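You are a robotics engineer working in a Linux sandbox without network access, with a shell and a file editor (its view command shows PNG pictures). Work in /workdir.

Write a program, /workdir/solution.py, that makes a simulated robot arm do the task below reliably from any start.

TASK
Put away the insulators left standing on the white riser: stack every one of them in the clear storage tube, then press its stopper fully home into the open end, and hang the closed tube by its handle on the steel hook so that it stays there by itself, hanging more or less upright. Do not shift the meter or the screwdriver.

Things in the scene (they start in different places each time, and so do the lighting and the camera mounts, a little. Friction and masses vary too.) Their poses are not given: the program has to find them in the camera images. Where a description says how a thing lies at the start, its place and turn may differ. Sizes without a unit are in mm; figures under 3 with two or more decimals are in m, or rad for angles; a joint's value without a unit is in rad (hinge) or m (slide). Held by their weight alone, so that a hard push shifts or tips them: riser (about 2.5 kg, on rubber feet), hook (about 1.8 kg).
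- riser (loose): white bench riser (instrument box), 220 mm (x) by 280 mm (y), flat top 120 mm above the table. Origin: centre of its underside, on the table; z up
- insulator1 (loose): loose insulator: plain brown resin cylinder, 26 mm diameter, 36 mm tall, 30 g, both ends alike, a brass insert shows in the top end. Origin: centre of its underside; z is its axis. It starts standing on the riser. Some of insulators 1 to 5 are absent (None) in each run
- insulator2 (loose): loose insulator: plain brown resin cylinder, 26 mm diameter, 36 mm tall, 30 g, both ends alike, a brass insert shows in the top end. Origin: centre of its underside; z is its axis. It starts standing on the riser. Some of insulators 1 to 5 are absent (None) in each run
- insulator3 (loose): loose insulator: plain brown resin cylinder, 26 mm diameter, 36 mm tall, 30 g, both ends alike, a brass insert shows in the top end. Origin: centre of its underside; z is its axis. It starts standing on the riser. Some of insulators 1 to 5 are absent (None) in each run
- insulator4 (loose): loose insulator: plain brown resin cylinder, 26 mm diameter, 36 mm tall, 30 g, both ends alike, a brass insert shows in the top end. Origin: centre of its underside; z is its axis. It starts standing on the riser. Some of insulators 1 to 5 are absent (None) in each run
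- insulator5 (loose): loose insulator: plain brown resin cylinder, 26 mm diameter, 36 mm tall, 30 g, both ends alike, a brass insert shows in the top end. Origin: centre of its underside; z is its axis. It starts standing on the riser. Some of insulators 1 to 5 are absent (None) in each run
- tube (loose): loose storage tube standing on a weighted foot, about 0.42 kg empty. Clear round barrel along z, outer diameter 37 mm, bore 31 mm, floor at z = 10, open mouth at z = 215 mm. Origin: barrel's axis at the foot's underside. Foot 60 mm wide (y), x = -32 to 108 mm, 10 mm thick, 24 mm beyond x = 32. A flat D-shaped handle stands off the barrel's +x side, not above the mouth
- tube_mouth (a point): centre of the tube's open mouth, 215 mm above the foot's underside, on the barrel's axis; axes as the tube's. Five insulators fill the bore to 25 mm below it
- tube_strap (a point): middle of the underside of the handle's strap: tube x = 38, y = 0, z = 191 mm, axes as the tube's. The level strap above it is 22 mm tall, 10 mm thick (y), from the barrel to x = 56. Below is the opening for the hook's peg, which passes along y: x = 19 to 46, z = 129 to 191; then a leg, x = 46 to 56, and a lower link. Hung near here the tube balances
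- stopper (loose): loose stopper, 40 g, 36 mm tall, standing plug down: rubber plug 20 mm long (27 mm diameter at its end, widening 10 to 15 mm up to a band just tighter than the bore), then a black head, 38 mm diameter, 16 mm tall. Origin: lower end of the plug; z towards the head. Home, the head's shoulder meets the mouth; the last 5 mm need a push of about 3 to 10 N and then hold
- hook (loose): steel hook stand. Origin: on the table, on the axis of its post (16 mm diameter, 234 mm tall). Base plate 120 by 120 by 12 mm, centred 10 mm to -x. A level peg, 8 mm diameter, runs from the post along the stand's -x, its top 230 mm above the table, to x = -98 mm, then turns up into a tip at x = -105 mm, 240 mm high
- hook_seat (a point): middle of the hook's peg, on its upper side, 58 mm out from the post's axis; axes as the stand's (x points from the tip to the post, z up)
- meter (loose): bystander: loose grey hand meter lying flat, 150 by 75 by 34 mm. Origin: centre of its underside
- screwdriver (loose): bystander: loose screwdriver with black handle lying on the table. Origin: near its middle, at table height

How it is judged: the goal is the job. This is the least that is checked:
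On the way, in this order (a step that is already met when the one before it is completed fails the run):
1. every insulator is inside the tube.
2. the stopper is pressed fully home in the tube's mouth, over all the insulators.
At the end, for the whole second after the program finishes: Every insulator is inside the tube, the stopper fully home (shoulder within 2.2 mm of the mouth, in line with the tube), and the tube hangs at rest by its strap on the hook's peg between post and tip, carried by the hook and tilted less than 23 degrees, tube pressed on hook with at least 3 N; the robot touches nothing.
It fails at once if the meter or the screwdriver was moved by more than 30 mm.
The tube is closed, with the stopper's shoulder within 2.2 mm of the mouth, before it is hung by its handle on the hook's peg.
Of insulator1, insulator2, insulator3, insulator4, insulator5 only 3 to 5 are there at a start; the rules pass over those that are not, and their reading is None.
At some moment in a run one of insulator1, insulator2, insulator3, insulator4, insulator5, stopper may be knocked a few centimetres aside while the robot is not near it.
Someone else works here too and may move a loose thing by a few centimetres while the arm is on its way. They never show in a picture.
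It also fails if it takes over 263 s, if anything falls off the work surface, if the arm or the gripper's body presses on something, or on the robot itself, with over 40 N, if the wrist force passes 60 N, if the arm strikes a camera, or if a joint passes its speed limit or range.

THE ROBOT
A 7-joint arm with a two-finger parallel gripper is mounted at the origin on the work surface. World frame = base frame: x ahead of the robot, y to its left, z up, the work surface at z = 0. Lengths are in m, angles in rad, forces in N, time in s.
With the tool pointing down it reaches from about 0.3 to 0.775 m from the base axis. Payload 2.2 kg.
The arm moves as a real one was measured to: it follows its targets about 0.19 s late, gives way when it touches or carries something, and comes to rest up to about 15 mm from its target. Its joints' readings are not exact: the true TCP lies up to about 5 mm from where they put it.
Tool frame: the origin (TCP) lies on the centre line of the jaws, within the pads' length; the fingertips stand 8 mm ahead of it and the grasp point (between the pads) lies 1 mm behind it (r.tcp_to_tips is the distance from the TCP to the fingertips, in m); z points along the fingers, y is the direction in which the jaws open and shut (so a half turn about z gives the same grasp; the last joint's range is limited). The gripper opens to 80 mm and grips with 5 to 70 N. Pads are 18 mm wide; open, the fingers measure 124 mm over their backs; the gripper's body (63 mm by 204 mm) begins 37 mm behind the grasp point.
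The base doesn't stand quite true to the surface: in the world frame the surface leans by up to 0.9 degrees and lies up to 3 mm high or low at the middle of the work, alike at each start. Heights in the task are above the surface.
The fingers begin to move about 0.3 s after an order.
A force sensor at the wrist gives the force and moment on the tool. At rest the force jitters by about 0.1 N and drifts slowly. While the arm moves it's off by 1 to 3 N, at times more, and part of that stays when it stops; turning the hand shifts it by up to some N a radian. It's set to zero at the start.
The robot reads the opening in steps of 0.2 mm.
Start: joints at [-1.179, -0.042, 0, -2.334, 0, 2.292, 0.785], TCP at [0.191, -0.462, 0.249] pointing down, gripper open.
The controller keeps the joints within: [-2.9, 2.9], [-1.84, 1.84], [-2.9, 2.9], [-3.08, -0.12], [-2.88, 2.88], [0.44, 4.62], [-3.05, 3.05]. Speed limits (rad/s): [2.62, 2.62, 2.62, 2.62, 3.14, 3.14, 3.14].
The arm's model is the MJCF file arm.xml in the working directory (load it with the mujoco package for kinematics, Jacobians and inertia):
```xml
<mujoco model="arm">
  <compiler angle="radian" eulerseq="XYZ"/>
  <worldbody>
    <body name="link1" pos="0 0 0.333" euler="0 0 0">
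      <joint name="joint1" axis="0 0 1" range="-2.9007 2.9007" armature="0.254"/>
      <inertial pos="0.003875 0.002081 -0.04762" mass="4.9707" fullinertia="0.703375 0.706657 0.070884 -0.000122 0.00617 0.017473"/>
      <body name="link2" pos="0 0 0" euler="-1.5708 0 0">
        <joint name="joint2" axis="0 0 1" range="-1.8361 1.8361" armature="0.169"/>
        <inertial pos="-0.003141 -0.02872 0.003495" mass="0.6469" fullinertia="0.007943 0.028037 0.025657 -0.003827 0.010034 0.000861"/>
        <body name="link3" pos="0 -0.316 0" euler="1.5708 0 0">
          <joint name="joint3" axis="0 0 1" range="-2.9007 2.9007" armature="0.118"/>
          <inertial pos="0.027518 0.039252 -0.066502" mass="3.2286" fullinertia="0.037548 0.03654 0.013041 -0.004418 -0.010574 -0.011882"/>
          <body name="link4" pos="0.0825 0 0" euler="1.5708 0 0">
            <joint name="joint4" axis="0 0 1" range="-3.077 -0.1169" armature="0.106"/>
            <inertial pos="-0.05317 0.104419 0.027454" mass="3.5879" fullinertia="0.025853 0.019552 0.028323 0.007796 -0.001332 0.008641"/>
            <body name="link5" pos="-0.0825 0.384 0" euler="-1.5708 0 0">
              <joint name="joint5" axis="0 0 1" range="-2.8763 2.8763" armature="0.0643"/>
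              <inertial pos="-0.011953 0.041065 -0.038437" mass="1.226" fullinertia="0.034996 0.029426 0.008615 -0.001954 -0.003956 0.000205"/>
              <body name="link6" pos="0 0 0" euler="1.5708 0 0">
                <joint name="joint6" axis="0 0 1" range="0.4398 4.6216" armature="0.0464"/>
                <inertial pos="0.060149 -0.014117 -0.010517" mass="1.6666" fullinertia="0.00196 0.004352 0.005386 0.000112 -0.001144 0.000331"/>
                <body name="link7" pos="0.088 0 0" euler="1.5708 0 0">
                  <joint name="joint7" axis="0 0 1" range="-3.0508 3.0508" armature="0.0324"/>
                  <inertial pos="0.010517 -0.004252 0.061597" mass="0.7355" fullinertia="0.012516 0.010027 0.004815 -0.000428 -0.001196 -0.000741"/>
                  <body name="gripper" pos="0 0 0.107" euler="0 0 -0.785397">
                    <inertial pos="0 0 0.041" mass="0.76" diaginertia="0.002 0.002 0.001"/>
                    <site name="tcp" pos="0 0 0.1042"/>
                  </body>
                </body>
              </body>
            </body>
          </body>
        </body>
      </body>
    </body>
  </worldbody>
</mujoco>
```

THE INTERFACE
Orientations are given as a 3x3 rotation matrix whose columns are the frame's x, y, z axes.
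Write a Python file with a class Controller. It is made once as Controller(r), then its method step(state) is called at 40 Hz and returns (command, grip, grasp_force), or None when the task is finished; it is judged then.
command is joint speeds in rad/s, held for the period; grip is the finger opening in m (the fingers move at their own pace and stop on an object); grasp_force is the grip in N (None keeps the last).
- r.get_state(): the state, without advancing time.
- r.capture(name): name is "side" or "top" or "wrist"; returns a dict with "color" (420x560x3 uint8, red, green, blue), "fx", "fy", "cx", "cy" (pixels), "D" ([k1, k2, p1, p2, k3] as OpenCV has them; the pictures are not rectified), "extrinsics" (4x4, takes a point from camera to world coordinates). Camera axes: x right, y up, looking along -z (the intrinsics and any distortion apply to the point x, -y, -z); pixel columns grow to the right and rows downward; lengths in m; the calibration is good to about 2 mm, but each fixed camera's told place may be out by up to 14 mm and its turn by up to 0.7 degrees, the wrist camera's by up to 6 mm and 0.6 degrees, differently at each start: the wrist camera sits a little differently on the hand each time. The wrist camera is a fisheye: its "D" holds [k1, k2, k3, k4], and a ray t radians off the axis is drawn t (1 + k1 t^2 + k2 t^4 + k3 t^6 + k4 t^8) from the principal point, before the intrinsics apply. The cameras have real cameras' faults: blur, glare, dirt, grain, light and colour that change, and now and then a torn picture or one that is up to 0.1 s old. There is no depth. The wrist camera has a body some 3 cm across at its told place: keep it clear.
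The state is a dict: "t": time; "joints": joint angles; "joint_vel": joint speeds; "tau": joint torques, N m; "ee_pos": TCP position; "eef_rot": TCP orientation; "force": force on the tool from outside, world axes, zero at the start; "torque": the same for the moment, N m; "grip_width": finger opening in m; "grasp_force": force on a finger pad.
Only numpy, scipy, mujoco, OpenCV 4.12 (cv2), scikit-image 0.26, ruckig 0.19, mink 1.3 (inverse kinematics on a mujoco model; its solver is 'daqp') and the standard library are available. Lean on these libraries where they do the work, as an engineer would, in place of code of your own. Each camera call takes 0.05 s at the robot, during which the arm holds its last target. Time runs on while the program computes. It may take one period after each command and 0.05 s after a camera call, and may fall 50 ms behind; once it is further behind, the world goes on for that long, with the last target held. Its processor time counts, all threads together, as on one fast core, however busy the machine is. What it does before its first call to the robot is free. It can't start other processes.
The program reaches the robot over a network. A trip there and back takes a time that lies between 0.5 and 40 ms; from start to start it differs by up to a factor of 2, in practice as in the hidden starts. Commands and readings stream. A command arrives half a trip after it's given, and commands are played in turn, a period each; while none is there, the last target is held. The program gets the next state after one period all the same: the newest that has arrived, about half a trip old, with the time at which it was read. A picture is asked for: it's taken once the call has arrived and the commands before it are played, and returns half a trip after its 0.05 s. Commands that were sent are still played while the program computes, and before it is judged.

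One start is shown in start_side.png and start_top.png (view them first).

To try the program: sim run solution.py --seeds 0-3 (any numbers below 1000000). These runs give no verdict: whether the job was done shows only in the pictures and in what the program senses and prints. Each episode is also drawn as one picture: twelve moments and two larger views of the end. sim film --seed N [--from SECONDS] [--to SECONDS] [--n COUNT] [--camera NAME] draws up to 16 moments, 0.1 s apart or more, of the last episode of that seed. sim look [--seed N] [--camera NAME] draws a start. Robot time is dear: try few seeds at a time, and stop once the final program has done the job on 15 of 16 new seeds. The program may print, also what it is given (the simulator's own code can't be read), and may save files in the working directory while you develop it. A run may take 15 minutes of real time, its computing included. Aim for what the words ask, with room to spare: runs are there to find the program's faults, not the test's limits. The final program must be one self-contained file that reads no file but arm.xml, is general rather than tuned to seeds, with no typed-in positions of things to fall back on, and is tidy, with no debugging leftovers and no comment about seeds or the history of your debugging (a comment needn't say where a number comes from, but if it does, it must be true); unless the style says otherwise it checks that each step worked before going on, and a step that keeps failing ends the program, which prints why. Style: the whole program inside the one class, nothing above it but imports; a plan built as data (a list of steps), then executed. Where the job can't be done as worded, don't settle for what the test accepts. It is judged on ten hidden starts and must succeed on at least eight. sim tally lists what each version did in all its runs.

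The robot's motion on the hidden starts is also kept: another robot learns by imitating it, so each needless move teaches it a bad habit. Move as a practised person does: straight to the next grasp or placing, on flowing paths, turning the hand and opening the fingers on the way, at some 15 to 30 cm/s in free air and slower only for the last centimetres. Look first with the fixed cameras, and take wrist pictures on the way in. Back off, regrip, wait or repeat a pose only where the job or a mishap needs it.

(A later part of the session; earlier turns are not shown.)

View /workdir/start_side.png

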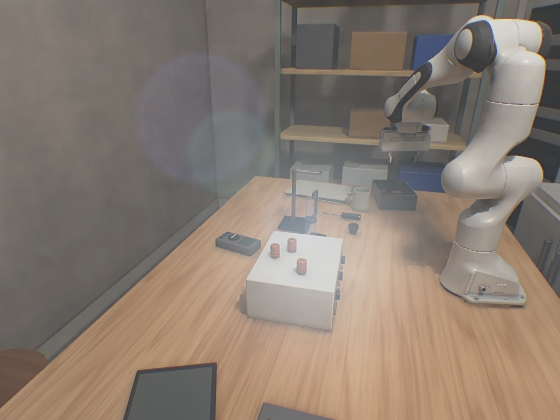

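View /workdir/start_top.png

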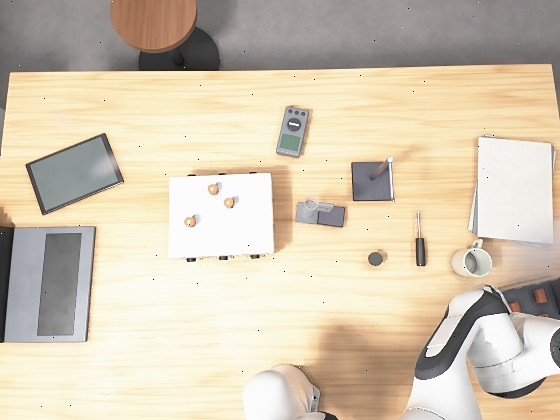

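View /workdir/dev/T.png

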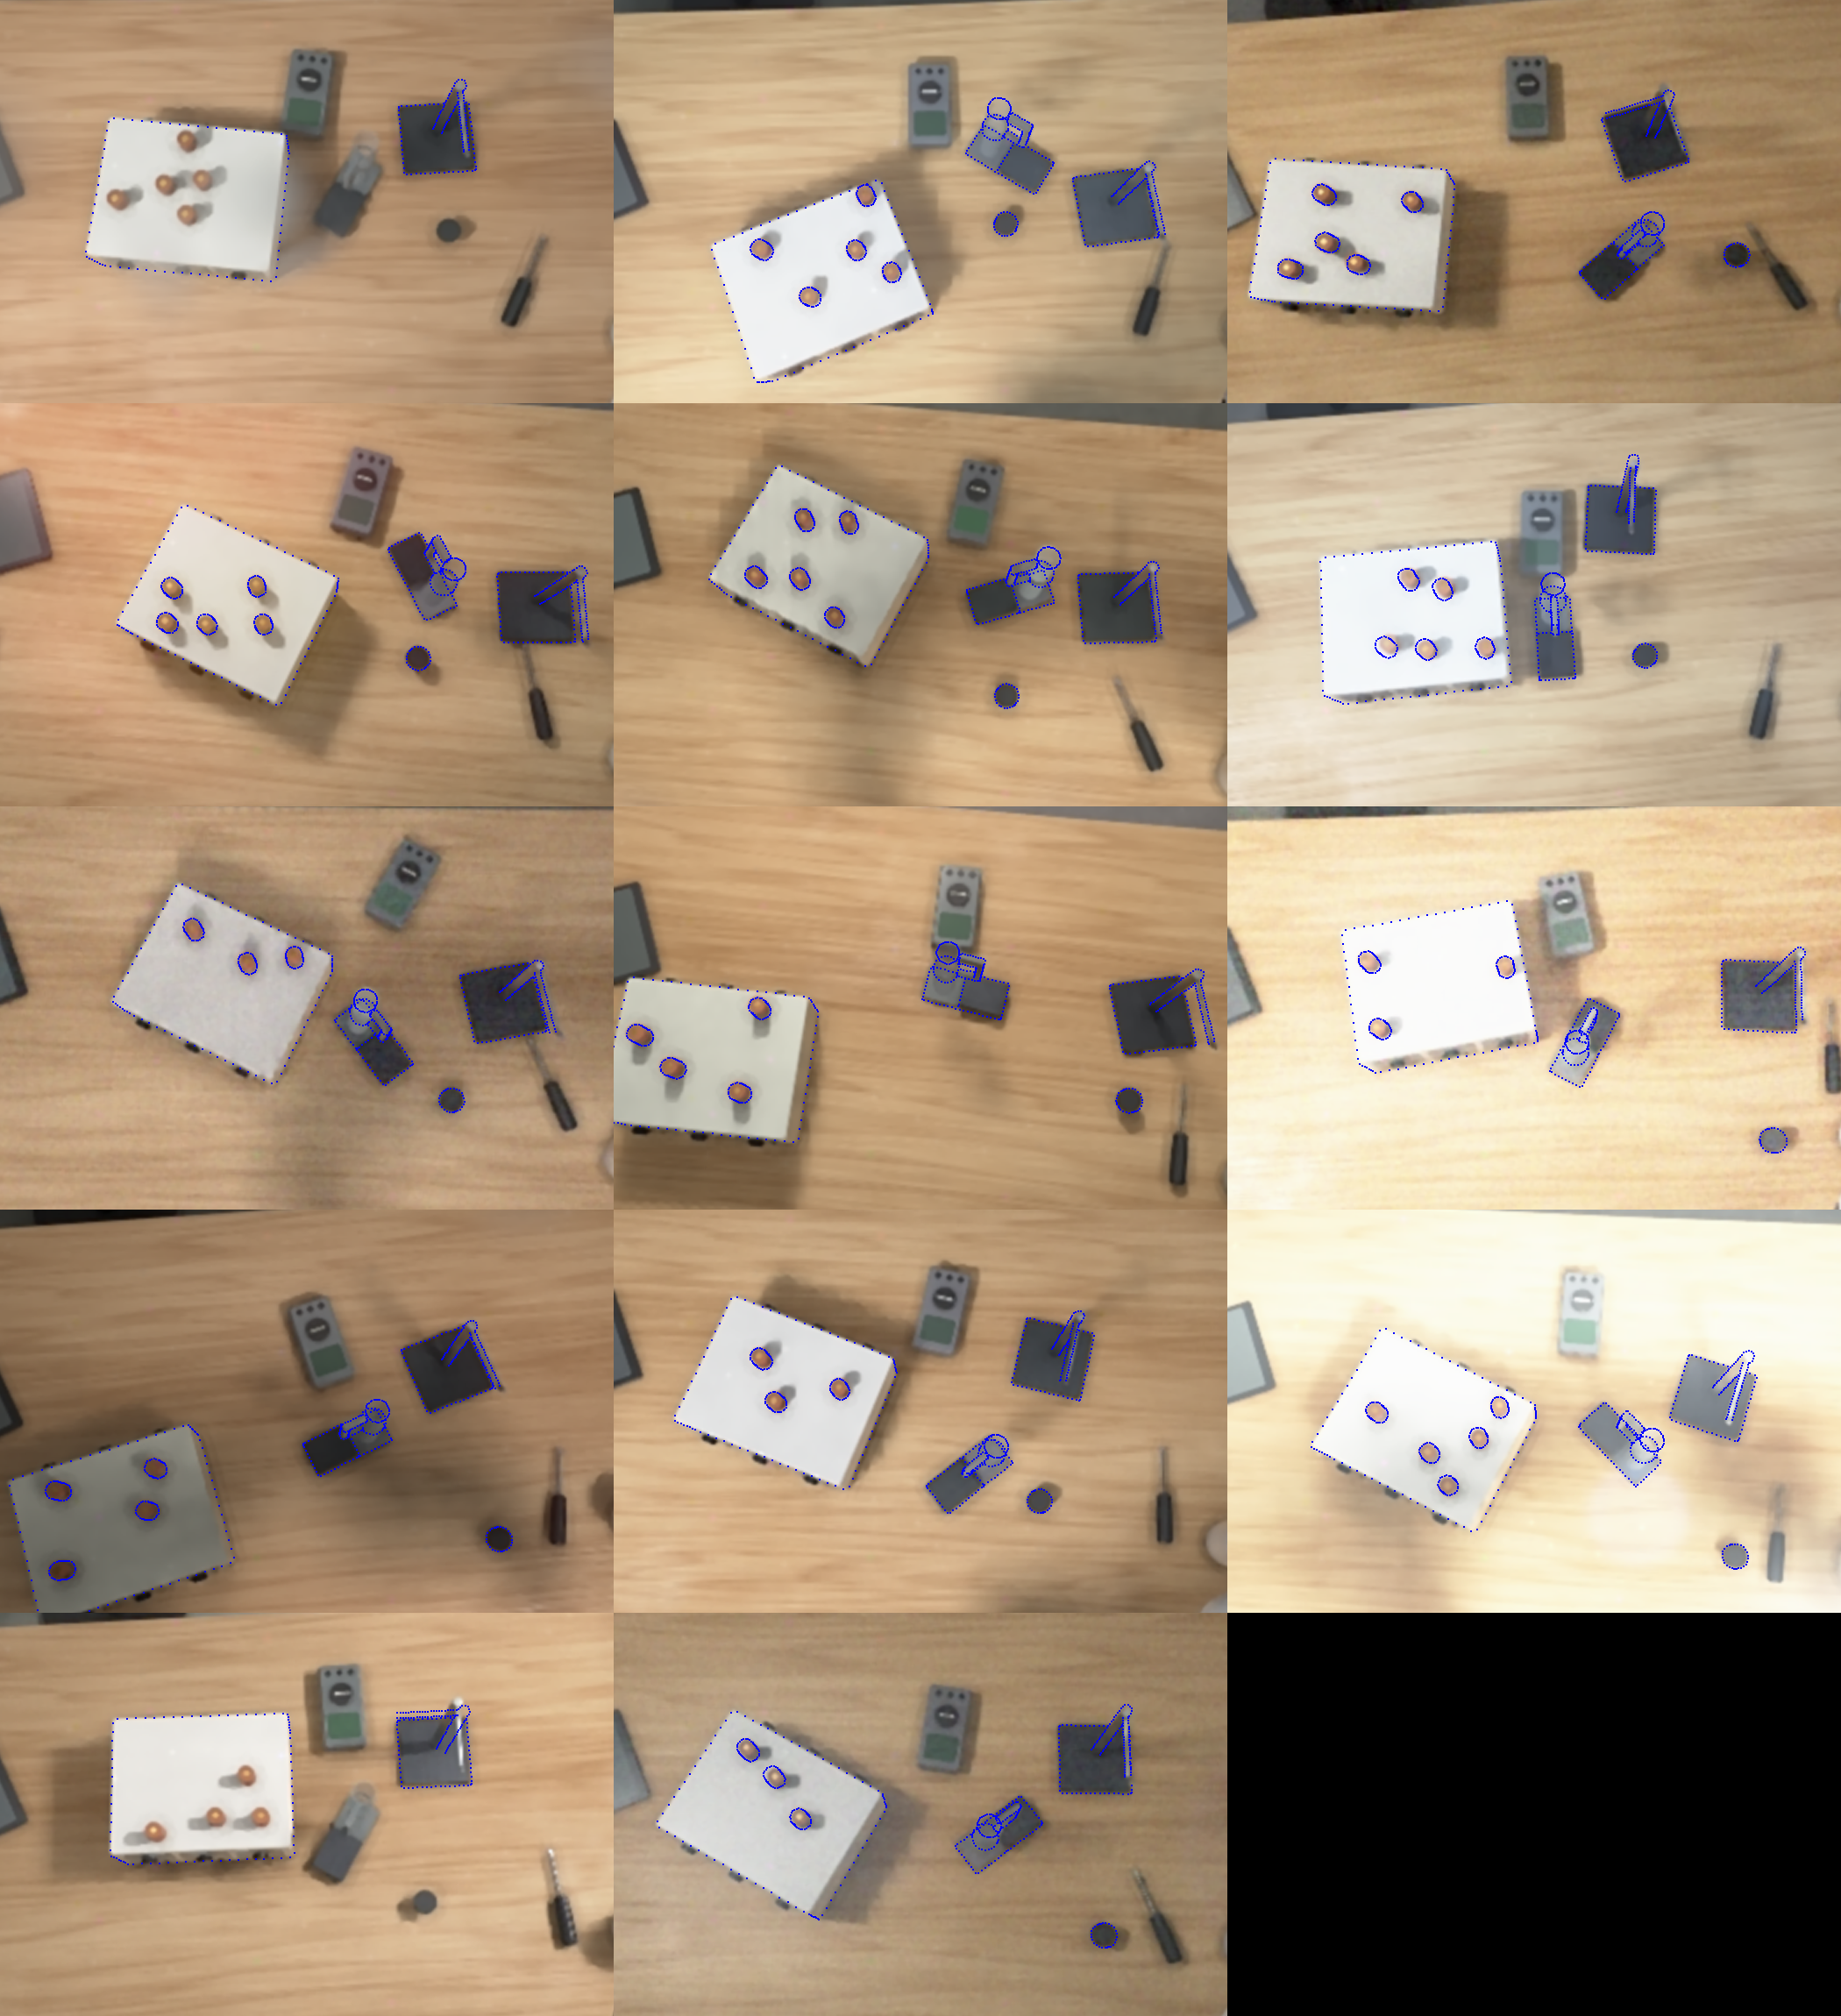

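```bash
cd /workdir; python - <<'E'
s=open('solution.py').read()
s=s.replace('''        color = cv2.medianBlur(shot["color"], 3) if camera == "top" else shot["color"]
''','''        color = shot["color"]
        if camera == "top":
            around = np.uint8([[1, 1, 1], [1, 0, 1], [1, 1, 1]])        # clips dead and hot pixels
            color = np.clip(color, cv2.erode(color, around), cv2.dilate(color, around))
''')
s=s.replace('''        return SimpleNamespace(R=R, p=p, points=outline.points, rim=outline.rim, normals=normals, misses=misses,
                               pixels=pixels + normals * (swell + offsets)[:, None], weights=weights,
''','''        return SimpleNamespace(R=R, p=p, points=outline.points, rim=outline.rim, normals=normals, misses=misses,
                               pixels=pixels + normals * (swell + offsets)[:, None], weights=weights, fit=fit, size=size,
''')
s=s.replace('''    def scan(self''','''    @staticmethod
    def evidence(match):
        """Length of edge that a match explains, less what it misses. Shared edges count once."""
        apart = match.pixels[:, None] - match.pixels
        across = np.abs(np.einsum("ijk,ik->ij", apart, match.normals))
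        same = (across < 1.0) & (np.linalg.norm(apart, axis=2) < 3) & (np.abs(match.normals @ match.normals.T) > 0.9)
        shared = same & (np.abs(match.points[:, None, 2] - match.points[:, 2]) > 0.04)
        return 6 * np.sum(match.fit / (1 + shared.any(1)) - 0.3 * match.size)

    def scan(self''')
a=s.index('        step = 0.004\n        x, y = np.meshgrid'); b=s.index('        # Whatever else')
s=s[:a]+'''        step = 0.005
        x, y = np.meshgrid(np.arange(0.15, 0.9, step), np.arange(-0.7, 0.7, step))
        places = np.c_[x.ravel(), y.ravel()]
        free = (np.abs(np.linalg.norm(places, axis=1) - 0.55) < 0.27) & (places[:, 0] > 0.25)

        def from_above(height):
            return np.log(self.sample(picture.image, self.project(picture, np.dstack([x, y, 0 * x + height]))) + 15)

        for name, face in self.FACES.items():
            view = from_above(face.height) @ np.float32(face.shade)
            yaws = [0.0] if name == "stopper" else np.arange(0, np.pi / (1 + (face.ways == 4)), 0.17)
            scores = np.array([cv2.filter2D(view, -1, self.stencil(face.size, yaw, step, name == "stopper")).ravel()
                               for yaw in yaws])
            score, solids, matches = np.where(free, scores.max(0), -np.inf), self.solids(picture), []
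            for i in self.peaks(places, score, 4, 0.06):
                if score[i] > 0.4 * score.max():
                    R, p = self.stand(name, *places[i], yaws[scores[:, i].argmax()])
                    for R, p in self.lookalikes(name, R, p - face.middle * R[:, 0]):
                        matches.append(self.fit(picture, name, R, p, solids, far=True))
            best = max(filter(None, matches), key=lambda m: self.evidence(m) if face.ways > 1 else m.quality, default=None)
            if DBG: print('   ',name,[(round(self.evidence(m)),round(float(m.quality),2)) for m in matches if m])
            if not self.convincing(best, name, -0.15):
                return name
            self.add_thing(name, name, *best.p[:2], np.arctan2(best.R[1, 0], best.R[0, 0]))
            self.absorb(picture, name, best)
            local = np.abs((places - best.p[:2]) @ best.R[:2, :2] - [face.middle, 0])
            free &= np.any(local > np.array(face.size) / 2 + 0.01, axis=1)

'''+s[b:]
s=s.replace('''    @staticmethod
    def stencil''','''    def lookalikes(self, name, R, p):
        """The poses, this one first, in which a thing's plainest face looks the same."""
        face = self.FACES[name]
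        turned = [R @ self.rotation([0, 0, 2 * np.pi * k / face.ways]) for k in range(face.ways)]
        return [(T, p + face.middle * (R - T)[:, 0]) for T in turned]

    @staticmethod
    def stencil''')
s=s.replace('''    # Grasps:''','''    # The plainest face of each thing from above: its size, middle along x, height, the mix of red,
    # green and blue in which it is brighter than the table, and the turns that leave it the same.
    FACES = {
        "riser": SimpleNamespace(size=(0.22, 0.28), middle=0.0, height=0.12, shade=(-0.5, 0, 1), ways=1),
        "hook": SimpleNamespace(size=(0.12, 0.12), middle=-0.01, height=0.012, shade=(-1, 0, 0.4), ways=4),
        "tube": SimpleNamespace(size=(0.14, 0.06), middle=0.038, height=0.018, shade=(-1, 0, 0.4), ways=2),
        "stopper": SimpleNamespace(size=(0.038, 0.038), middle=0.0, height=0.03, shade=(-1, 0, 0.2), ways=1),
    }

    # Grasps:''')
s=s.replace('''    def fit(self, picture, kind, R, p, solids):
        sigma = [0.008, 0.008, 0.004, 0.008, 0.008, 0.08 if kind in ("tube", "hook", "riser") else 0.001]
        match = self.align(picture, self.shapes[kind], R, p, sigma, solids)
''','''    def fit(self, picture, kind, R, p, solids, far=False):
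        """Matches a standing thing near a pose; from far off, its outline is drawn anew halfway."""
        sigma = [0.008, 0.008, 0.004, 0.008, 0.008, 0.001 if kind in ("insulator", "stopper") else 0.08]
        match = self.align(picture, self.shapes[kind], R, p, sigma, solids, spreads=(3, 2.5, 2) if far else (3, 2, 1.4, 1, 0.8))
        if far and match:
            R, p = self.stand(kind, *match.p[:2], np.arctan2(match.R[1, 0], match.R[0, 0]))
            match = self.align(picture, self.shapes[kind], R, p, sigma, solids, spreads=(2, 1.4, 1, 0.8))
''')
s=s.replace('''            match = self.fit(picture, "insulator", R, places[i], self.solids(picture))
            if match:
                match = self.fit(picture, "insulator", R, match.p, self.solids(picture))
''','''            match = self.fit(picture, "insulator", R, places[i], self.solids(picture), far=True)
''')
s=s.replace("class Controller:","DBG=1\nclass Controller:")
open('solution.py','w').write(s)
E
cd dev; export OMP_NUM_THREADS=1; python off.py;  python -m cProfile -s tottime off.py 1 2 3 | grep -A22 tottime
```

```text
    riser [(152, 0.7), (6, 0.32), (34, 0.42), (10, 0.33)]
    hook [(134, 0.78), (71, 0.54), (62, 0.52), (76, 0.56), (-33, 0.21), (-20, 0.24), (-32, 0.21), (-18, 0.24)]
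    tube [(20, 0.38), (-9, 0.3), (-22, 0.24), (-31, 0.23), (-21, 0.25), (-23, 0.26), (-32, 0.21), (-25, 0.23)]
    stopper [(27, 0.9), (2, 0.35), (0, 0.3), (10, 0.46)]
0 None 1.73 ris:0.70 hoo:0.78 tub:0.38 sto:0.90 ins:0.89 ins:0.82 ins:0.84 ins:0.84 ins:0.86 pad:0.82 [ 3.79 -2.76  0.93] -0.12
    riser [(163, 0.73), (-2, 0.3), (-1, 0.3), (60, 0.45)]
    hook [(80, 0.61), (56, 0.5), (45, 0.46), (46, 0.54), (-13, 0.26), (3, 0.31), (-18, 0.25), (-8, 0.27), (-19, 0.23), (-11, 0.26), (-10, 0.26), (-9, 0.28)]
    tube [(44, 0.46), (79, 0.58), (-7, 0.3), (-4, 0.3), (-33, 0.2), (-38, 0.19), (-33, 0.19), (-29, 0.24)]
    stopper [(25, 0.9), (0, 0.31), (1, 0.0), (6, 0.4)]
1 None 1.53 ris:0.73 hoo:0.61 tub:0.58 sto:0.90 ins:0.82 ins:0.89 ins:0.82 ins:0.85 ins:0.87 pad:0.82 [3.1  3.59 0.06] -0.08
    riser [(163, 0.73), (28, 0.39), (-23, 0.24), (47, 0.43)]
    hook [(90, 0.73), (72, 0.56), (62, 0.52), (32, 0.49), (-15, 0.25), (-4, 0.3), (-16, 0.26), (-10, 0.28)]
    tube [(33, 0.45), (8, 0.39), (-33, 0.22), (-24, 0.23), (-10, 0.29), (7, 0.35), (-8, 0.28), (-23, 0.24)]
    stopper [(29, 0.87), (7, 0.43), (0, 0.0), (-1, 0.25)]
2 None 1.43 ris:0.73 hoo:0.73 tub:0.45 sto:0.87 ins:0.90 ins:0.90 ins:0.79 ins:0.85 ins:0.91 pad:0.82 [ 4.71 -0.81 -0.99] -0.13
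    riser [(209, 0.87), (-20, 0.22), (56, 0.45), (56, 0.45)]
    hook [(86, 0.67), (61, 0.51), (52, 0.48), (53, 0.48), (-7, 0.27), (-13, 0.25), (-12, 0.26), (-9, 0.27)]
    tube [(58, 0.53), (46, 0.46), (9, 0.35), (-2, 0.29), (-32, 0.21), (-63, 0.11), (-51, 0.15), (-46, 0.17)]
    stopper [(25, 0.88), (3, 0.37), (5, 0.38), (-6, 0.0)]
3 None 1.95 ris:0.87 hoo:0.67 tub:0.53 sto:0.88 ins:0.90 ins:0.90 ins:0.85 ins:0.89 ins:0.90 pad:0.75 [-0.05 -0.86  1.88] -0.11
    riser [(188, 0.82), (-30, 0.2), (16, 0.34), (24, 0.37)]
    hook [(94, 0.68), (77, 0.57), (57, 0.5), (44, 0.55), (-39, 0.18), (-25, 0.22), (-39, 0.18), (-32, 0.19), (-45, 0.15), (-16, 0.25), (-50, 0.14), (-18, 0.24)]
    tube [(62, 0.52), (11, 0.36), (-34, 0.19), (-38, 0.19), (-24, 0.27), (-16, 0.28), (-27, 0.26), (-19, 0.26)]
    stopper [(27, 0.93), (-2, 0.26), (3, 0.34), (5, 0.39)]
4 None 1.59 ris:0.82 hoo:0.68 tub:0.52 sto:0.93 ins:0.87 ins:0.91 ins:0.91 ins:0.84 ins:0.92 pad:0.79 [-0.41 -0.55 -5.08] -0.06
    riser [(152, 0.7), (57, 0.49), (-34, 0.19), (47, 0.43)]
    hook [(69, 0.54), (89, 0.62), (80, 0.58), (130, 0.81), (-20, 0.24), (-5, 0.29), (4, 0.33), (-17, 0.24)]
    tube [(20, 0.41), (62, 0.55), (-25, 0.22), (-51, 0.16), (-39, 0.17), (-34, 0.19), (-38, 0.19), (-38, 0.2)]
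    stopper [(26, 0.9), (10, 0.5), (7, 0.42), (0, 0.29)]
5 None 1.5 ris:0.70 hoo:0.81 tub:0.55 sto:0.90 ins:0.84 ins:0.87 ins:0.84 ins:0.87 ins:0.76 pad:0.79 [-2.75 -1.84 -4.12] -0.0
    riser [(166, 0.75), (0, 0.3), (16, 0.34), (-32, 0.17)]
    hook [(113, 0.69), (90, 0.61), (72, 0.55), (71, 0.55), (-5, 0.28), (32, 0.4), (-2, 0.29), (27, 0.38)]
    tube [(28, 0.42), (58, 0.53), (-12, 0.26), (-15, 0.25), (-20, 0.25), (-21, 0.24), (-23, 0.25), (-26, 0.23)]
    stopper [(27, 0.91), (0, 0.3), (9, 0.46), (1, 0.32)]
6 None 1.73 ris:0.75 hoo:0.69 tub:0.53 sto:0.91 ins:0.78 ins:0.87 ins:0.86 pad:0.77 [ 0.54 -2.1   3.31] -0.15
    riser [(213, 0.84), (45, 0.42), (-10, 0.27), (47, 0.42)]
    hook [(90, 0.6), (80, 0.56), (54, 0.48), (55, 0.49)]
    tube [(14, 0.36), (-1, 0.31), (-5, 0.29), (63, 0.52), (-29, 0.22), (-22, 0.25), (-46, 0.15), (-51, 0.15)]
    stopper [(30, 0.9), (3, 0.35), (7, 0.4), (-3, 0.0)]
7 None 1.69 ris:0.84 hoo:0.60 tub:0.52 sto:0.90 ins:0.86 ins:0.81 ins:0.79 ins:0.75 pad:0.80 [1.06 1.05 0.09] 0.04
    riser [(166, 0.76), (8, 0.32), (47, 0.45), (-17, 0.26)]
    hook [(116, 0.69), (89, 0.6), (93, 0.66), (150, 0.81)]
    tube [(22, 0.42), (62, 0.55), (-11, 0.28), (-5, 0.32), (-5, 0.29), (-18, 0.27), (-5, 0.29), (-11, 0.27)]
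    stopper [(8, 0.44), (30, 0.87), (9, 0.45), (10, 0.46)]
8 None 1.64 ris:0.76 hoo:0.81 tub:0.55 sto:0.87 ins:0.86 ins:0.88 ins:0.77 pad:0.79 [ 1.37 -2.75  0.17] -0.08
    riser [(186, 0.77), (29, 0.38), (-39, 0.16), (12, 0.33)]
    hook [(71, 0.66), (64, 0.53), (44, 0.47), (34, 0.42), (-19, 0.24), (7, 0.32), (-20, 0.24), (5, 0.32)]
    tube [(42, 0.47), (12, 0.37), (-39, 0.18), (-43, 0.18), (-29, 0.24), (-31, 0.24), (-11, 0.29), (-12, 0.28)]
    stopper [(27, 0.88), (4, 0.38), (4, 0.36), (-6, 0.0)]
9 None 1.75 ris:0.77 hoo:0.66 tub:0.47 sto:0.88 ins:0.81 ins:0.73 ins:0.74 ins:0.70 pad:0.76 [2.29 1.86 0.23] -0.02
    riser [(227, 0.91), (57, 0.45), (48, 0.43), (-53, 0.16)]
    hook [(65, 0.53), (66, 0.54), (62, 0.58), (85, 0.62)]
    tube [(46, 0.51), (32, 0.47), (-29, 0.21), (-35, 0.2), (-14, 0.3), (-6, 0.3), (-8, 0.29), (-5, 0.32)]
    stopper [(25, 0.88), (2, 0.34), (7, 0.43), (0, 0.3)]
10 None 1.38 ris:0.91 hoo:0.62 tub:0.51 sto:0.88 ins:0.88 ins:0.86 ins:0.87 pad:0.84 [ 4.31  3.03 -3.41] -0.01
    riser [(212, 0.88), (51, 0.44), (39, 0.41)]
    hook [(71, 0.55), (57, 0.5), (58, 0.58), (138, 0.8), (-10, 0.27), (53, 0.47), (-9, 0.27), (54, 0.47), (-32, 0.21), (-31, 0.2), (-29, 0.21), (-22, 0.23)]
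    tube [(88, 0.65), (34, 0.48), (-30, 0.21), (-35, 0.2), (-18, 0.26), (-5, 0.3), (-26, 0.21), (-24, 0.22)]
    stopper [(28, 0.91), (3, 0.35), (6, 0.41), (-3, 0.0)]
11 None 1.63 ris:0.88 hoo:0.80 tub:0.65 sto:0.91 ins:0.75 ins:0.88 ins:0.83 ins:0.91 ins:0.91 pad:0.82 [ 4.81 -1.59 -1.88] -0.02
    riser [(186, 0.8), (-12, 0.26), (48, 0.43), (34, 0.39)]
    hook [(68, 0.54), (49, 0.48), (78, 0.58), (85, 0.61), (13, 0.35), (-6, 0.28), (5, 0.32), (7, 0.32), (-11, 0.26), (-21, 0.22), (-20, 0.22), (-11, 0.26)]
    tube [(16, 0.39), (5, 0.33), (-6, 0.33), (0, 0.31), (-32, 0.2), (-37, 0.2), (-42, 0.18), (-31, 0.21)]
    stopper [(27, 0.93), (15, 0.58), (5, 0.39), (3, 0.35)]
12 None 1.65 ris:0.80 hoo:0.61 tub:0.39 sto:0.93 ins:0.87 ins:0.79 ins:0.84 ins:0.82 pad:0.80 [-1.38 -0.03  2.71] -0.09
    riser [(212, 0.88), (-6, 0.29), (20, 0.36), (67, 0.48)]
    hook [(33, 0.52), (52, 0.48), (55, 0.5), (51, 0.57), (-23, 0.22), (-34, 0.19), (-6, 0.28), (-26, 0.21)]
    tube [(19, 0.42), (21, 0.42), (-12, 0.27), (-12, 0.27), (-23, 0.23), (-35, 0.22), (-42, 0.18), (-29, 0.22)]
    stopper [(24, 0.83), (6, 0.42), (-1, 0.0), (6, 0.4)]
13 None 1.69 ris:0.88 hoo:0.50 tub:0.42 sto:0.83 ins:0.80 ins:0.69 ins:0.77 pad:0.81 [ 1.67 -3.13  0.93] -0.07
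   ncalls  tottime  percall  cumtime  percall filename:lineno(function)
      147    2.433    0.017    2.433    0.017 {filter2D}
      751    0.278    0.000    0.670    0.001 solution.py:1070(find_edges)
     7204    0.277    0.000    0.277    0.000 {method 'reduce' of 'numpy.ufunc' objects}
     1161    0.223    0.000    0.290    0.000 solution.py:993(project)
     2319    0.166    0.000    0.166    0.000 {remap}
     2745    0.161    0.000    0.161    0.000 {Rodrigues}
     5626    0.129    0.000    0.177    0.000 _index_tricks_impl.py:344(__getitem__)
      215    0.129    0.001    1.641    0.008 solution.py:1089(align)
      128    0.117    0.001    0.273    0.002 solution.py:1115(evidence)
    73/37    0.117    0.002    0.564    0.015 {built-in method _imp.exec_dynamic}
       24    0.095    0.004    0.335    0.014 solution.py:829(make_shape)
     3004    0.090    0.000    0.249    0.000 solution.py:1076(<genexpr>)
      369    0.075    0.000    0.075    0.000 {built-in method marshal.loads}
      478    0.070    0.000    0.141    0.000 solution.py:1029(hidden)
    73/70    0.069    0.001    0.072    0.001 {built-in method _imp.create_dynamic}
     4411    0.067    0.000    0.249    0.000 _linalg.py:2623(norm)
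      239    0.067    0.000    0.305    0.001 solution.py:1041(outline)
      754    0.061    0.000    0.303    0.000 solution.py:1060(draw)
     1756    0.057    0.000    0.057    0.000 {built-in method numpy._core._multiarray_umath.c_einsum}
     1347    0.054    0.000    0.178    0.000 numeric.py:1556(cross)
        1    0.054    0.054    0.054    0.054 {imwrite}
       40    0.053    0.001    0.053    0.001 {built-in method builtins.compile}
```

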